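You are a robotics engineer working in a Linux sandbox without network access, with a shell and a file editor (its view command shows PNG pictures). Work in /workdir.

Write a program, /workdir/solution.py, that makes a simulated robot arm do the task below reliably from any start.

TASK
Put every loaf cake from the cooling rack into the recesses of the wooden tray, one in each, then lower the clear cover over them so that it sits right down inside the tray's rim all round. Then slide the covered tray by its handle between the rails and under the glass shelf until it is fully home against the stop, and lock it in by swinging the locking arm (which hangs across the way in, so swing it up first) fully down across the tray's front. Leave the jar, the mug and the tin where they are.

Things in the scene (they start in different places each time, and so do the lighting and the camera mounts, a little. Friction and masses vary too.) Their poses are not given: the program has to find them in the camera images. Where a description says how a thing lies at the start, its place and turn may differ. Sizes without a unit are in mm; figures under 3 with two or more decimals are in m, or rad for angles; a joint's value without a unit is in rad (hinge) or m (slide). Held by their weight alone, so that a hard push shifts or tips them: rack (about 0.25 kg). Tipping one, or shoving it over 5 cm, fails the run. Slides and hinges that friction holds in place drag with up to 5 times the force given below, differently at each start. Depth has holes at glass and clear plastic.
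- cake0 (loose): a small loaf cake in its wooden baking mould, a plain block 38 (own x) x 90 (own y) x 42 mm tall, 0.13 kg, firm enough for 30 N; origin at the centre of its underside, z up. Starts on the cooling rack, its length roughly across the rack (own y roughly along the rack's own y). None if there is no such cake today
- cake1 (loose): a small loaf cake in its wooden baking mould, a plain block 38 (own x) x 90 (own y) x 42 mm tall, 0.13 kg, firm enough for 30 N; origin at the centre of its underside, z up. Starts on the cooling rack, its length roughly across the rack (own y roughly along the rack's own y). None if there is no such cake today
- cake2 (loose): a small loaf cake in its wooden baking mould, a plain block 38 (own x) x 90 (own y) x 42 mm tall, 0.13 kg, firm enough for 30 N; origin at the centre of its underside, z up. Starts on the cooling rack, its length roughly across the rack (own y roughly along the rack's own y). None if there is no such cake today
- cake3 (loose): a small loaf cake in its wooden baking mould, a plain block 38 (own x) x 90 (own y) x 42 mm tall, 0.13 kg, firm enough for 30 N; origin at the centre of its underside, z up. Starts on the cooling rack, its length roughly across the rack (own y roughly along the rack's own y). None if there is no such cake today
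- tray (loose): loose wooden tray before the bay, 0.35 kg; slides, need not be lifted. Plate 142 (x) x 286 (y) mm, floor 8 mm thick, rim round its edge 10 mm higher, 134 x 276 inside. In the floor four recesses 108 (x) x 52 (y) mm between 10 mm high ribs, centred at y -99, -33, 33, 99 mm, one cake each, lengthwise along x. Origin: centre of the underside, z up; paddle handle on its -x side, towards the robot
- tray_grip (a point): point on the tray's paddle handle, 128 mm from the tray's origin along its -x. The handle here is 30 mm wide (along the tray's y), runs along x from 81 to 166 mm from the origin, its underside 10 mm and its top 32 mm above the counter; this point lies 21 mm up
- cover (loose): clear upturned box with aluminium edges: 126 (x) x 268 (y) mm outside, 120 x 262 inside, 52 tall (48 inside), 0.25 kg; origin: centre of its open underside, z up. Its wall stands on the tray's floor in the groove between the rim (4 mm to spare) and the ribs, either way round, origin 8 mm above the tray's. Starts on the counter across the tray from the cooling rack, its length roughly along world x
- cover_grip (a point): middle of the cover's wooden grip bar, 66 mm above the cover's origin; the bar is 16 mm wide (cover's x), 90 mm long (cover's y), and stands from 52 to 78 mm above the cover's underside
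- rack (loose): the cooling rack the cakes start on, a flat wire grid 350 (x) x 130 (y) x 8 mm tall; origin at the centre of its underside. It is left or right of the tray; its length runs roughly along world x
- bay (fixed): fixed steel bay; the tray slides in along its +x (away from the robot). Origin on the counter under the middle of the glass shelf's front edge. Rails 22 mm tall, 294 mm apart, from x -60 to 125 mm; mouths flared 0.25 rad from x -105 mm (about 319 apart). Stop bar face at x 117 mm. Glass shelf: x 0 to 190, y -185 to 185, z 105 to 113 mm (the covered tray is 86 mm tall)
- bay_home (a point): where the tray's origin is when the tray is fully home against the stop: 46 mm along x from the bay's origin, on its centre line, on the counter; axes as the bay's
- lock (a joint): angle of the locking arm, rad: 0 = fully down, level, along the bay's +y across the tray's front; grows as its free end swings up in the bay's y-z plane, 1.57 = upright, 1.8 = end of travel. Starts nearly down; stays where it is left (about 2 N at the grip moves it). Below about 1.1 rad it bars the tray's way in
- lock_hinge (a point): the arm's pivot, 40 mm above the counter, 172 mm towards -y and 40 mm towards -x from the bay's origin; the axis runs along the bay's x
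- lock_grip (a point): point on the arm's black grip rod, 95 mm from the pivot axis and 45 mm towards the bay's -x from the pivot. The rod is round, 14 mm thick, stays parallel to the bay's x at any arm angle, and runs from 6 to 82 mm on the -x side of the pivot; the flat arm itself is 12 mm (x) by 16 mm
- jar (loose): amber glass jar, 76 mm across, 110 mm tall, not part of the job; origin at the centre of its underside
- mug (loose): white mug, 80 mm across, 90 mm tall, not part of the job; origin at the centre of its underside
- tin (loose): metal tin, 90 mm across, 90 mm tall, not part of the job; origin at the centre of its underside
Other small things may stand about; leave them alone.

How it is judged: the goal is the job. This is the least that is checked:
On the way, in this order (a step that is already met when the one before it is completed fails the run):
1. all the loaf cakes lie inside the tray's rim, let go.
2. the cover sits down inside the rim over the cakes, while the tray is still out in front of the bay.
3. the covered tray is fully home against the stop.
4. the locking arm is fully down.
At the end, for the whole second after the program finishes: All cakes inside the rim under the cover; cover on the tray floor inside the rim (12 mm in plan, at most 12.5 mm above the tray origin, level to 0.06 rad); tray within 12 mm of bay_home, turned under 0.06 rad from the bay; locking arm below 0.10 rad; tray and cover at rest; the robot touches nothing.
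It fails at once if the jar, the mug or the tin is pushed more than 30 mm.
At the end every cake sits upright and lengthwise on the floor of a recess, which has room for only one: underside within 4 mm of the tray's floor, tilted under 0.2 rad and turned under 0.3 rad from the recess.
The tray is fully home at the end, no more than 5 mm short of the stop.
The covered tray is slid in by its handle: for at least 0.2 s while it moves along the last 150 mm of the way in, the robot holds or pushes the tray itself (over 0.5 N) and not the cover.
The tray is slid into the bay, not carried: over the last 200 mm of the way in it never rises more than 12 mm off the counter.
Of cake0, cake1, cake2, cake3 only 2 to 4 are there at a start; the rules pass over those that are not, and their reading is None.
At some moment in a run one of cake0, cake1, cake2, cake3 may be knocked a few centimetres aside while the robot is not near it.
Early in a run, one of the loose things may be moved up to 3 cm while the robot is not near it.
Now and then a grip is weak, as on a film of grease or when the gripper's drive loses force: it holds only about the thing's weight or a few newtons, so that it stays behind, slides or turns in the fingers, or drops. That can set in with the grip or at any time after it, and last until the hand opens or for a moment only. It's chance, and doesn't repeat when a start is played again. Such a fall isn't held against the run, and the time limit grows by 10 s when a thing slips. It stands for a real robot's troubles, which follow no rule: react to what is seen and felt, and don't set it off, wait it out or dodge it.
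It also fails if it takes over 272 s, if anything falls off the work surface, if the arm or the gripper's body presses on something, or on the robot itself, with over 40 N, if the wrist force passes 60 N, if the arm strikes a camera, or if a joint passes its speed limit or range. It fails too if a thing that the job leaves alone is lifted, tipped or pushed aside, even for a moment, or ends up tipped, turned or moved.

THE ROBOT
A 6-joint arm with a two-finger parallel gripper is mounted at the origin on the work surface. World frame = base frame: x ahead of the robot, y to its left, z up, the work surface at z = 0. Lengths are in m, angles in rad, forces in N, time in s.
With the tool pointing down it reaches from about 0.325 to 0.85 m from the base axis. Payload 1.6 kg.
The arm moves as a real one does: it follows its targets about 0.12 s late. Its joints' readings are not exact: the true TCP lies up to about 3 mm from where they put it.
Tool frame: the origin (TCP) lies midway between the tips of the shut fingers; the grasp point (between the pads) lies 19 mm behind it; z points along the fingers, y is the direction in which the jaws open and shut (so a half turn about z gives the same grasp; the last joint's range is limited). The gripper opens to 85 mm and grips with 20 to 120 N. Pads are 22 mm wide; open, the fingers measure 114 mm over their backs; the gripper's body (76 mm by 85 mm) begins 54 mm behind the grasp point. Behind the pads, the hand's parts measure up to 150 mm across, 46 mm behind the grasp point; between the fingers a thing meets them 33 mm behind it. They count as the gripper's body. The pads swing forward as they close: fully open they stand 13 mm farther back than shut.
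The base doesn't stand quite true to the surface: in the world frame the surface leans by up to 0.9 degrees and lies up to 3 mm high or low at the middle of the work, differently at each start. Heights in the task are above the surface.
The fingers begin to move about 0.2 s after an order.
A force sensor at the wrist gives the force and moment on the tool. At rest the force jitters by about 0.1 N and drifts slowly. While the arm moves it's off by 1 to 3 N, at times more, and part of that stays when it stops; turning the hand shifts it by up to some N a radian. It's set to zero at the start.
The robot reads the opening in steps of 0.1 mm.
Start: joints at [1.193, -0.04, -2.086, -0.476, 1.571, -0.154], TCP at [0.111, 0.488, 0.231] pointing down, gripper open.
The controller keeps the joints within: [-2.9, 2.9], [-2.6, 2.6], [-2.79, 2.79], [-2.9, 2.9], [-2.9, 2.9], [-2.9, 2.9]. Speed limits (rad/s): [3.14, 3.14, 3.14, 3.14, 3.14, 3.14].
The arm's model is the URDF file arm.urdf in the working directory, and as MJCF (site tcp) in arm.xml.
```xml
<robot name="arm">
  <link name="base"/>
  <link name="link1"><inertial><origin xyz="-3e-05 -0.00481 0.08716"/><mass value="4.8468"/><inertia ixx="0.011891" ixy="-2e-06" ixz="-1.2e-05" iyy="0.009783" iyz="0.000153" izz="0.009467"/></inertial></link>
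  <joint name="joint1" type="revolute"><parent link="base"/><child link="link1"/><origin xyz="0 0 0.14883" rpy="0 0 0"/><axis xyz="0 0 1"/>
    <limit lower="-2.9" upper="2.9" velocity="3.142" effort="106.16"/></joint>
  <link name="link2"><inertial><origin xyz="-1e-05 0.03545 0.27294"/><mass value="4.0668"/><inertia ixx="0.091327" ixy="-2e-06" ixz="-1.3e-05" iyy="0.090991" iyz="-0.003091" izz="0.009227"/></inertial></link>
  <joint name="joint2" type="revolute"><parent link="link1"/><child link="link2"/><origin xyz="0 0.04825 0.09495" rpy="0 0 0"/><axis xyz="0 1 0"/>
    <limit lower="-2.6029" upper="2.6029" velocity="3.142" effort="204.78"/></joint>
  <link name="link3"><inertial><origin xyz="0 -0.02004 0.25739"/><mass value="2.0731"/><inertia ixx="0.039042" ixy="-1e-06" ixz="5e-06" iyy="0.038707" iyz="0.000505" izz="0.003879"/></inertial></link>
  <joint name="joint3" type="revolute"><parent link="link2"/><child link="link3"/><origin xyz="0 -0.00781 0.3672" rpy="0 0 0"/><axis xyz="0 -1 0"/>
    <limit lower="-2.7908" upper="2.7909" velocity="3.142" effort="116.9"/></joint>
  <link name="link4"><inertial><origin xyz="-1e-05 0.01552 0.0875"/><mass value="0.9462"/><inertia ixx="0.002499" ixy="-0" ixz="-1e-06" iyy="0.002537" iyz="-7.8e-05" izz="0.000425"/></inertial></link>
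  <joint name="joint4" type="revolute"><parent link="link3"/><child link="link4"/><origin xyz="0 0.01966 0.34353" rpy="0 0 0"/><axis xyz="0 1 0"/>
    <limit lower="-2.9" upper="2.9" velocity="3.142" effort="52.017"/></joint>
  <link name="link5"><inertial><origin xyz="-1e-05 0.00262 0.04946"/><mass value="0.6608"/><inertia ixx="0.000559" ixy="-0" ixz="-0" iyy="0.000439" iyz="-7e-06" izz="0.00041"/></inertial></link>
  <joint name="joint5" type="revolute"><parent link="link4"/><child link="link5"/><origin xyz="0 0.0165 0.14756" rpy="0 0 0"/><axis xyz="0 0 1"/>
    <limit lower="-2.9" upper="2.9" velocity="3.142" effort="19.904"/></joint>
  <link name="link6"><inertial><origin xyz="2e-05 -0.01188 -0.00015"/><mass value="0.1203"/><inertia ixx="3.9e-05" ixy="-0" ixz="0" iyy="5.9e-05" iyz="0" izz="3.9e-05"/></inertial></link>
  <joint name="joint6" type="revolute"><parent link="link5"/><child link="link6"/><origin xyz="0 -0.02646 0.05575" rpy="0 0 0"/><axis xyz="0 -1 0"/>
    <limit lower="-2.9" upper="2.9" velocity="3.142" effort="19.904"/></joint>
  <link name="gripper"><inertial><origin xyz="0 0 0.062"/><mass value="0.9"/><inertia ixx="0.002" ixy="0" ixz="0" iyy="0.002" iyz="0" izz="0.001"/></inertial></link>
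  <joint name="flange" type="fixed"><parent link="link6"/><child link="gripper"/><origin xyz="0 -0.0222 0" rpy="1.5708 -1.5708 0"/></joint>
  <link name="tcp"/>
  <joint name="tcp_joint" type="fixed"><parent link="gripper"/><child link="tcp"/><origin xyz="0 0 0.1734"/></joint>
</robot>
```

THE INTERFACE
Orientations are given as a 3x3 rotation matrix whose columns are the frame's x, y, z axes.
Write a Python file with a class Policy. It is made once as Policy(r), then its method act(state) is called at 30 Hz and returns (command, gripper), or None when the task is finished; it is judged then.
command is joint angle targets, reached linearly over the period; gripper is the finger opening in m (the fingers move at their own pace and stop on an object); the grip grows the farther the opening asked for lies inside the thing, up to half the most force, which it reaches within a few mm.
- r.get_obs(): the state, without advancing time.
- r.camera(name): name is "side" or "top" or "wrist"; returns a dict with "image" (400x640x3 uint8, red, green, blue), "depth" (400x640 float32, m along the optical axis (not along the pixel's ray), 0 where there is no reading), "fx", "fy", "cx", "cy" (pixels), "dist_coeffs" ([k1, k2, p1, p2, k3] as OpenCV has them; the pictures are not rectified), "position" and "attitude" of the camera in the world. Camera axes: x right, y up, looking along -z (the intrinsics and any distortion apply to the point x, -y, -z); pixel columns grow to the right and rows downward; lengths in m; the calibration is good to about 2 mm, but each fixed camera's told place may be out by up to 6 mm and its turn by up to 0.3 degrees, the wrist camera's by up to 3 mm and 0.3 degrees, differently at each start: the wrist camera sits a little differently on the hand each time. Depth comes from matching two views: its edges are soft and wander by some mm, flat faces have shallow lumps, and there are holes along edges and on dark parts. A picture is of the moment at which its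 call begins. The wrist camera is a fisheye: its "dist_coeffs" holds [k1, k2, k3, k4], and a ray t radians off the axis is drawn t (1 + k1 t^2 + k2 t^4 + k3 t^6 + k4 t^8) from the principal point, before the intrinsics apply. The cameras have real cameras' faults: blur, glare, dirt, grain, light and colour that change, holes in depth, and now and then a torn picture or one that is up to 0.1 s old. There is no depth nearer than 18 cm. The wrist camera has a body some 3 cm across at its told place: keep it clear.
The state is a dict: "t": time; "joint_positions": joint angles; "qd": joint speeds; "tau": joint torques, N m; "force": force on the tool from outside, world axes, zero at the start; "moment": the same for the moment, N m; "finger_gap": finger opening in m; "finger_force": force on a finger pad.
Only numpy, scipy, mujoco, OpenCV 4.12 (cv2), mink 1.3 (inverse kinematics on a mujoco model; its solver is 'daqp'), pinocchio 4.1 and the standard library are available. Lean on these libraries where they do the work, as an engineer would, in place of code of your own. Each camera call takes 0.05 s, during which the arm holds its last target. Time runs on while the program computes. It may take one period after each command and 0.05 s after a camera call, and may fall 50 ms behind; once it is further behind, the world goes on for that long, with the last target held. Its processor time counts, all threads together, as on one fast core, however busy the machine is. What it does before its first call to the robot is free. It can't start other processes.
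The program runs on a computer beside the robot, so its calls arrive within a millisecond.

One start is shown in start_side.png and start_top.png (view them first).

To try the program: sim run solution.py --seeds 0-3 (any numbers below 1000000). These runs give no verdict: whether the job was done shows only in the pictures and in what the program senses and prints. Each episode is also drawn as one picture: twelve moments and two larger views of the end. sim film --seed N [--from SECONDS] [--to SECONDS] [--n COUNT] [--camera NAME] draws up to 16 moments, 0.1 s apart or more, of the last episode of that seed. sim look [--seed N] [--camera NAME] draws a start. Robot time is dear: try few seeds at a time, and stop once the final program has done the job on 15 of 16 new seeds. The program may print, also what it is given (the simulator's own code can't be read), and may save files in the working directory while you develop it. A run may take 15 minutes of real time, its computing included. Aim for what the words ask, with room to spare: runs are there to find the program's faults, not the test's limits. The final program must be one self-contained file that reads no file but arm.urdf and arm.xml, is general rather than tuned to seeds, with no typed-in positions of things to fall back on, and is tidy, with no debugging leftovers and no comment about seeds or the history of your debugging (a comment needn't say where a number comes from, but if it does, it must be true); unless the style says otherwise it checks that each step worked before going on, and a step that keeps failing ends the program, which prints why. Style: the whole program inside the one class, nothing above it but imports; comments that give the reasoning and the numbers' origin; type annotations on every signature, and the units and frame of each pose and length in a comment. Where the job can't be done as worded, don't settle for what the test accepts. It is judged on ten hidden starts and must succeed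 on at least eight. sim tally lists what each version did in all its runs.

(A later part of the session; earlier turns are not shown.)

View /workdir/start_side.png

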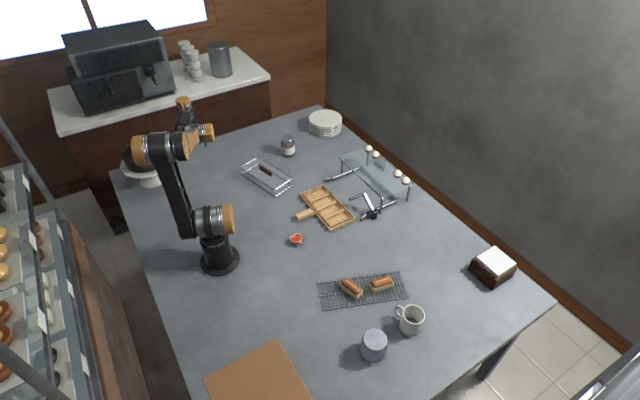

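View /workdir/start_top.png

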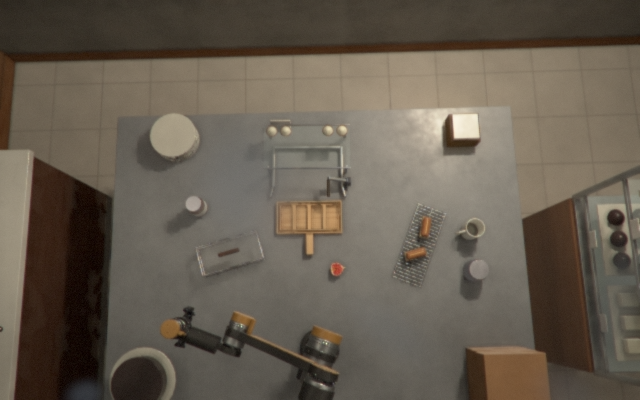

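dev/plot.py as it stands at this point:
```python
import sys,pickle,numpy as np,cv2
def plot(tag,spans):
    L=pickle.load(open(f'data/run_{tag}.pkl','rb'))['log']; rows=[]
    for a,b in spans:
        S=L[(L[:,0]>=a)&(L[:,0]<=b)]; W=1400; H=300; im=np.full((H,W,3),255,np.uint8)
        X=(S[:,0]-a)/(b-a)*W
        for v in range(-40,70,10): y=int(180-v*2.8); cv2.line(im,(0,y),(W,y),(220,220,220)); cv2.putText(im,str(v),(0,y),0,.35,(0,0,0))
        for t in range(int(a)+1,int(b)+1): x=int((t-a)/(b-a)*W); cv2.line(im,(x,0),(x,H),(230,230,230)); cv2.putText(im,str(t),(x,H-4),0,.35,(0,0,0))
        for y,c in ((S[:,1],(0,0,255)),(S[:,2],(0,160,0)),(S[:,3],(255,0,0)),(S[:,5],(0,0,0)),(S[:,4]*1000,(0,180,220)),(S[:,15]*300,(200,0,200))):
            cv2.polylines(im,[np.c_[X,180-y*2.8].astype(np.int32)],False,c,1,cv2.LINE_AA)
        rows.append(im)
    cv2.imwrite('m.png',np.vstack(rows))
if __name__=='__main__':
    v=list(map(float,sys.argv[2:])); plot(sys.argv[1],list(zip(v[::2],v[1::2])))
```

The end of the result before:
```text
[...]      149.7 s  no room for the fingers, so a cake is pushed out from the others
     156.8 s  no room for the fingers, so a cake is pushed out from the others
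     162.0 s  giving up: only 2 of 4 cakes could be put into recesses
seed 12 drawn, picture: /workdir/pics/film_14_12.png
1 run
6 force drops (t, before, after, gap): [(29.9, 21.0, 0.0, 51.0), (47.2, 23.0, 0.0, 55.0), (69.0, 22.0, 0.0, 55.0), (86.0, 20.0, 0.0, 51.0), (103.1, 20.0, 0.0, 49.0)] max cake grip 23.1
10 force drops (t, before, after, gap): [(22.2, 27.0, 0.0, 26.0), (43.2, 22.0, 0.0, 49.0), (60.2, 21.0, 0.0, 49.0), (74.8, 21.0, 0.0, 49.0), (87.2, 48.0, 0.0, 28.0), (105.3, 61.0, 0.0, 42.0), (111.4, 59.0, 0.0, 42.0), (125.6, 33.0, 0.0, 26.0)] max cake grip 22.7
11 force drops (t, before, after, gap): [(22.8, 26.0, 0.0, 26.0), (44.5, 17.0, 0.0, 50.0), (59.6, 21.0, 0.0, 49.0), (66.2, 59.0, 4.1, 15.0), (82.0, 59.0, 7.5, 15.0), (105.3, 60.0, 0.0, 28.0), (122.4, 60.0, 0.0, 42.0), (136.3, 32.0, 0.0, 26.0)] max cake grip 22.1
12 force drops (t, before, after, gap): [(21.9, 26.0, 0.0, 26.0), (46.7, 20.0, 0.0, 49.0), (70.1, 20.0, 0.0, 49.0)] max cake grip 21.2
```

```bash
cd /workdir; sed -n 1,75p data/o_12.txt | cut -c1-140; python dev/plot.py 10 93 107; cp m.png m2.png;  python dev/plot.py 11 65 69 81 84; python -c "
import cv2,numpy as np; cv2.imwrite('m2.png',np.vstack([cv2.imread('m2.png'),cv2.imread('m.png')]))"
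```

View /workdir/pics/film_14_12.png

View /workdir/m2.png

```text
seed 12: ran (163.28 s, 7.25 s of it while the program computed)
  peaks (forces smoothed over 0.04 s; joint_speed as a share of its limit): {'wrist_N': 19.85, 'joint_speed': 0.62}
  printed:
       4.8     . tray [ 0.5287  0.1372  0.     -0.1102  0.      0.    ]
       4.8     . cover [ 0.4053 -0.3428 -0.0002  2.7795 -0.0012  0.0013]
       4.8     .   cake [ 0.3158  0.3419  0.05    1.9683 -0.0045  0.0143] [0. 0. 1.] None 
       4.8     .   cake [ 0.4059  0.3766  0.0497  1.9283 -0.0006  0.0103] [0. 0. 1.] None 
       4.8     .   cake [ 0.4848  0.4152  0.0498  1.9147 -0.0042  0.0036] [0. 0. 1.] None 
       4.8     .   cake [0.5639 0.4488 0.0496 1.9898 0.0044 0.0014] [0. 0. 1.] None 
       4.8 s  survey: 4 cakes, 4 of them not in a recess
       8.7     . tray [ 0.5286  0.1344  0.     -0.1144  0.      0.    ]
      12.6     . tray [ 0.5286  0.1371  0.     -0.1138  0.      0.    ]
      12.6     . calib [-0.0013 -0.0001  0.    ] [ 0.      0.     -0.0022  0.     -0.0118 -0.0083]
      14.6     . bay [ 0.7325  0.1278  0.     -0.0568  0.      0.    ] 0.431
      17.5     . grip 0.013189000000000001 29.1 0.0125
      23.6     . bay [ 0.7324  0.1276  0.     -0.058   0.      0.    ] 1.686
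      23.6 s  the lock stands at 1.69 rad
      28.5     . cover [ 0.4093 -0.3451 -0.0002  2.7792 -0.0018  0.0015]
      28.5     .   cake [ 0.3194  0.3381  0.0498  1.9688 -0.0007  0.0091] [0. 0. 1.] None 
      28.5     .   cake [0.4931 0.4123 0.05   1.9789 0.0006 0.011 ] [0. 0. 1.] None 
      28.5     .   cake [ 0.4662  0.3793  0.0499  1.9822 -0.001   0.0104] [0. 0. 1.] None 
      28.5     .   cake [ 0.5677  0.4444  0.0496  1.9831 -0.0011 -0.0112] [0. 0. 1.] None 
      28.5 s  survey: 4 cakes, 4 of them not in a recess
      32.3     .   cake [0.4661 0.3803 0.0498 1.9827 0.0012 0.0107] [0. 0. 1.] None 
      32.3     .   cake [ 0.4926  0.4123  0.0499  1.9776 -0.0013 -0.0207] [0. 0. 1.] None 
      32.3     .   cake [ 0.5683  0.4444  0.0498  1.9993 -0.0017  0.0034] [0. 0. 1.] None 
      37.8     . grip 0.037714000000000004 19.6 0.0373
      41.5     . tray [ 0.5329  0.1333  0.     -0.1146  0.      0.    ]
      46.4     . down [ 0.6809  0.213  -0.8122] [ 1.5 -0.1  5.4]
      48.3     . tray [ 0.5327  0.1334  0.     -0.1145  0.      0.    ]
      48.3     .   cake [ 0.5224  0.0355  0.0497  3.0231 -0.0017 -0.0003] [0. 0. 1.] 0 [ 0.001  -0.0984  0.0497  3.1376]
      49.6     .   cake [0.4659 0.3803 0.0498 1.9829 0.0042 0.0031] [0. 0. 1.] None 
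      49.6     .   cake [ 0.4929  0.4123  0.0499  1.9837 -0.0019 -0.0078] [0. 0. 1.] None 
      49.6 s  no room for the fingers, so a cake is pushed out from the others
      56.7     .   cake [0.3194 0.338  0.05   1.9681 0.0061 0.0035] [0. 0. 1.] None 
      56.7     .   cake [ 0.4527  0.4123  0.0499  1.9918 -0.0008  0.0387] [0. 0. 1.] None 
      56.7     .   cake [0.4932 0.4128 0.0499 1.9882 0.0005 0.0044] [0. 0. 1.] None 
      62.1     . grip 0.037714000000000004 19.5 0.0373
      65.8     . tray [ 0.5328  0.1333  0.     -0.1149  0.      0.    ]
      69.8     . down [ 0.5657  0.2846 -0.4895] [ 0.9 -0.1  4.9]
      71.7     . tray [ 0.5327  0.1334  0.     -0.1143  0.      0.    ]
      71.7     .   cake [ 0.5223  0.0356  0.0498  3.0196 -0.0041  0.0046] [0. 0. 1.] 0 [ 0.0008 -0.0983  0.0498  3.1339]
      71.7     .   cake [0.5296 0.101  0.0499 3.0279 0.0002 0.0073] [0. 0. 1.] 1 [ 0.0006 -0.0325  0.0499 -3.141 ]
      73.2     .   cake [ 0.4925  0.4122  0.0499  1.9931 -0.0017 -0.0115] [0. 0. 1.] None 
      73.2     .   cake [ 0.452   0.412   0.0498  1.986  -0.0021  0.0096] [0. 0. 1.] None 
      73.2 s  no room for the fingers, so a cake is pushed out from the others
      80.0     .   cake [ 0.4663  0.38    0.0499  1.9857 -0.0019  0.0174] [0. 0. 1.] None 
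      80.0     .   cake [ 0.4925  0.4129  0.0498  1.9859  0.0064 -0.0026] [0. 0. 1.] None 
      80.0 s  no room for the fingers, so a cake is pushed out from the others
      87.1     .   cake [0.4527 0.412  0.0498 1.991  0.0006 0.037 ] [0. 0. 1.] None 
      87.1     .   cake [ 0.4926  0.4125  0.0498  1.9951  0.0015 -0.0347] [0. 0. 1.] None 
      87.1 s  no room for the fingers, so a cake is pushed out from the others
      94.0     .   cake [ 0.4671  0.3798  0.0498  1.9824 -0.002   0.0389] [0. 0. 1.] None 
      94.0     .   cake [ 0.4928  0.4129  0.0499  1.9872  0.0031 -0.0017] [0. 0. 1.] None 
      94.0 s  no room for the fingers, so a cake is pushed out from the others
     100.9     .   cake [0.4669 0.38   0.0498 1.9959 0.0012 0.0267] [0. 0. 1.] None 
     100.9     .   cake [ 0.5071  0.3807  0.0499  1.9845 -0.0006 -0.0167] [0. 0. 1.] None 
     100.9 s  no room for the fingers, so a cake is pushed out from the others
     108.0     .   cake [ 0.4665  0.3798  0.0499  1.9873 -0.0037  0.0119] [0. 0. 1.] None 
     108.0     .   cake [ 0.493   0.4125  0.05    1.9824  0.0015 -0.0275] [0. 0. 1.] None 
     108.0 s  no room for the fingers, so a cake is pushed out from the others
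     115.1     .   cake [0.4528 0.4117 0.0499 1.9923 0.0006 0.0108] [0. 0. 1.] None 
     115.1     .   cake [ 0.4933  0.4126  0.0499  1.9912  0.0005 -0.0291] [0. 0. 1.] None 
     115.1 s  no room for the fingers, so a cake is pushed out from the others
     121.9     .   cake [ 0.4674  0.3797  0.0499  1.9809 -0.0006  0.0191] [0. 0. 1.] None 
     121.9     .   cake [ 0.4935  0.4129  0.0499  1.9819  0.0015 -0.0003] [0. 0. 1.] None 
     121.9 s  no room for the fingers, so a cake is pushed out from the others
     128.9     .   cake [ 0.4533  0.4113  0.0498  1.9953 -0.0015 -0.0018] [0. 0. 1.] None 
     128.9     .   cake [ 0.4935  0.4129  0.0499  1.9924  0.0032 -0.0228] [0. 0. 1.] None 
     128.9 s  no room for the fingers, so a cake is pushed out from the others
     135.8     .   cake [ 0.468   0.3792  0.0498  1.981  -0.0024  0.0294] [0. 0. 1.] None 
     135.8     .   cake [ 0.4933  0.4125  0.0499  1.9874 -0.0017 -0.0225] [0. 0. 1.] None 
     135.8 s  no room for the fingers, so a cake is pushed out from the others
     142.8     .   cake [ 0.4539  0.4106  0.0499  2.0003 -0.0068  0.0015] [0. 0. 1.] None 
     142.8     .   cake [ 0.4936  0.4127  0.0499  1.9948 -0.0013 -0.0278] [0. 0. 1.] None
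```

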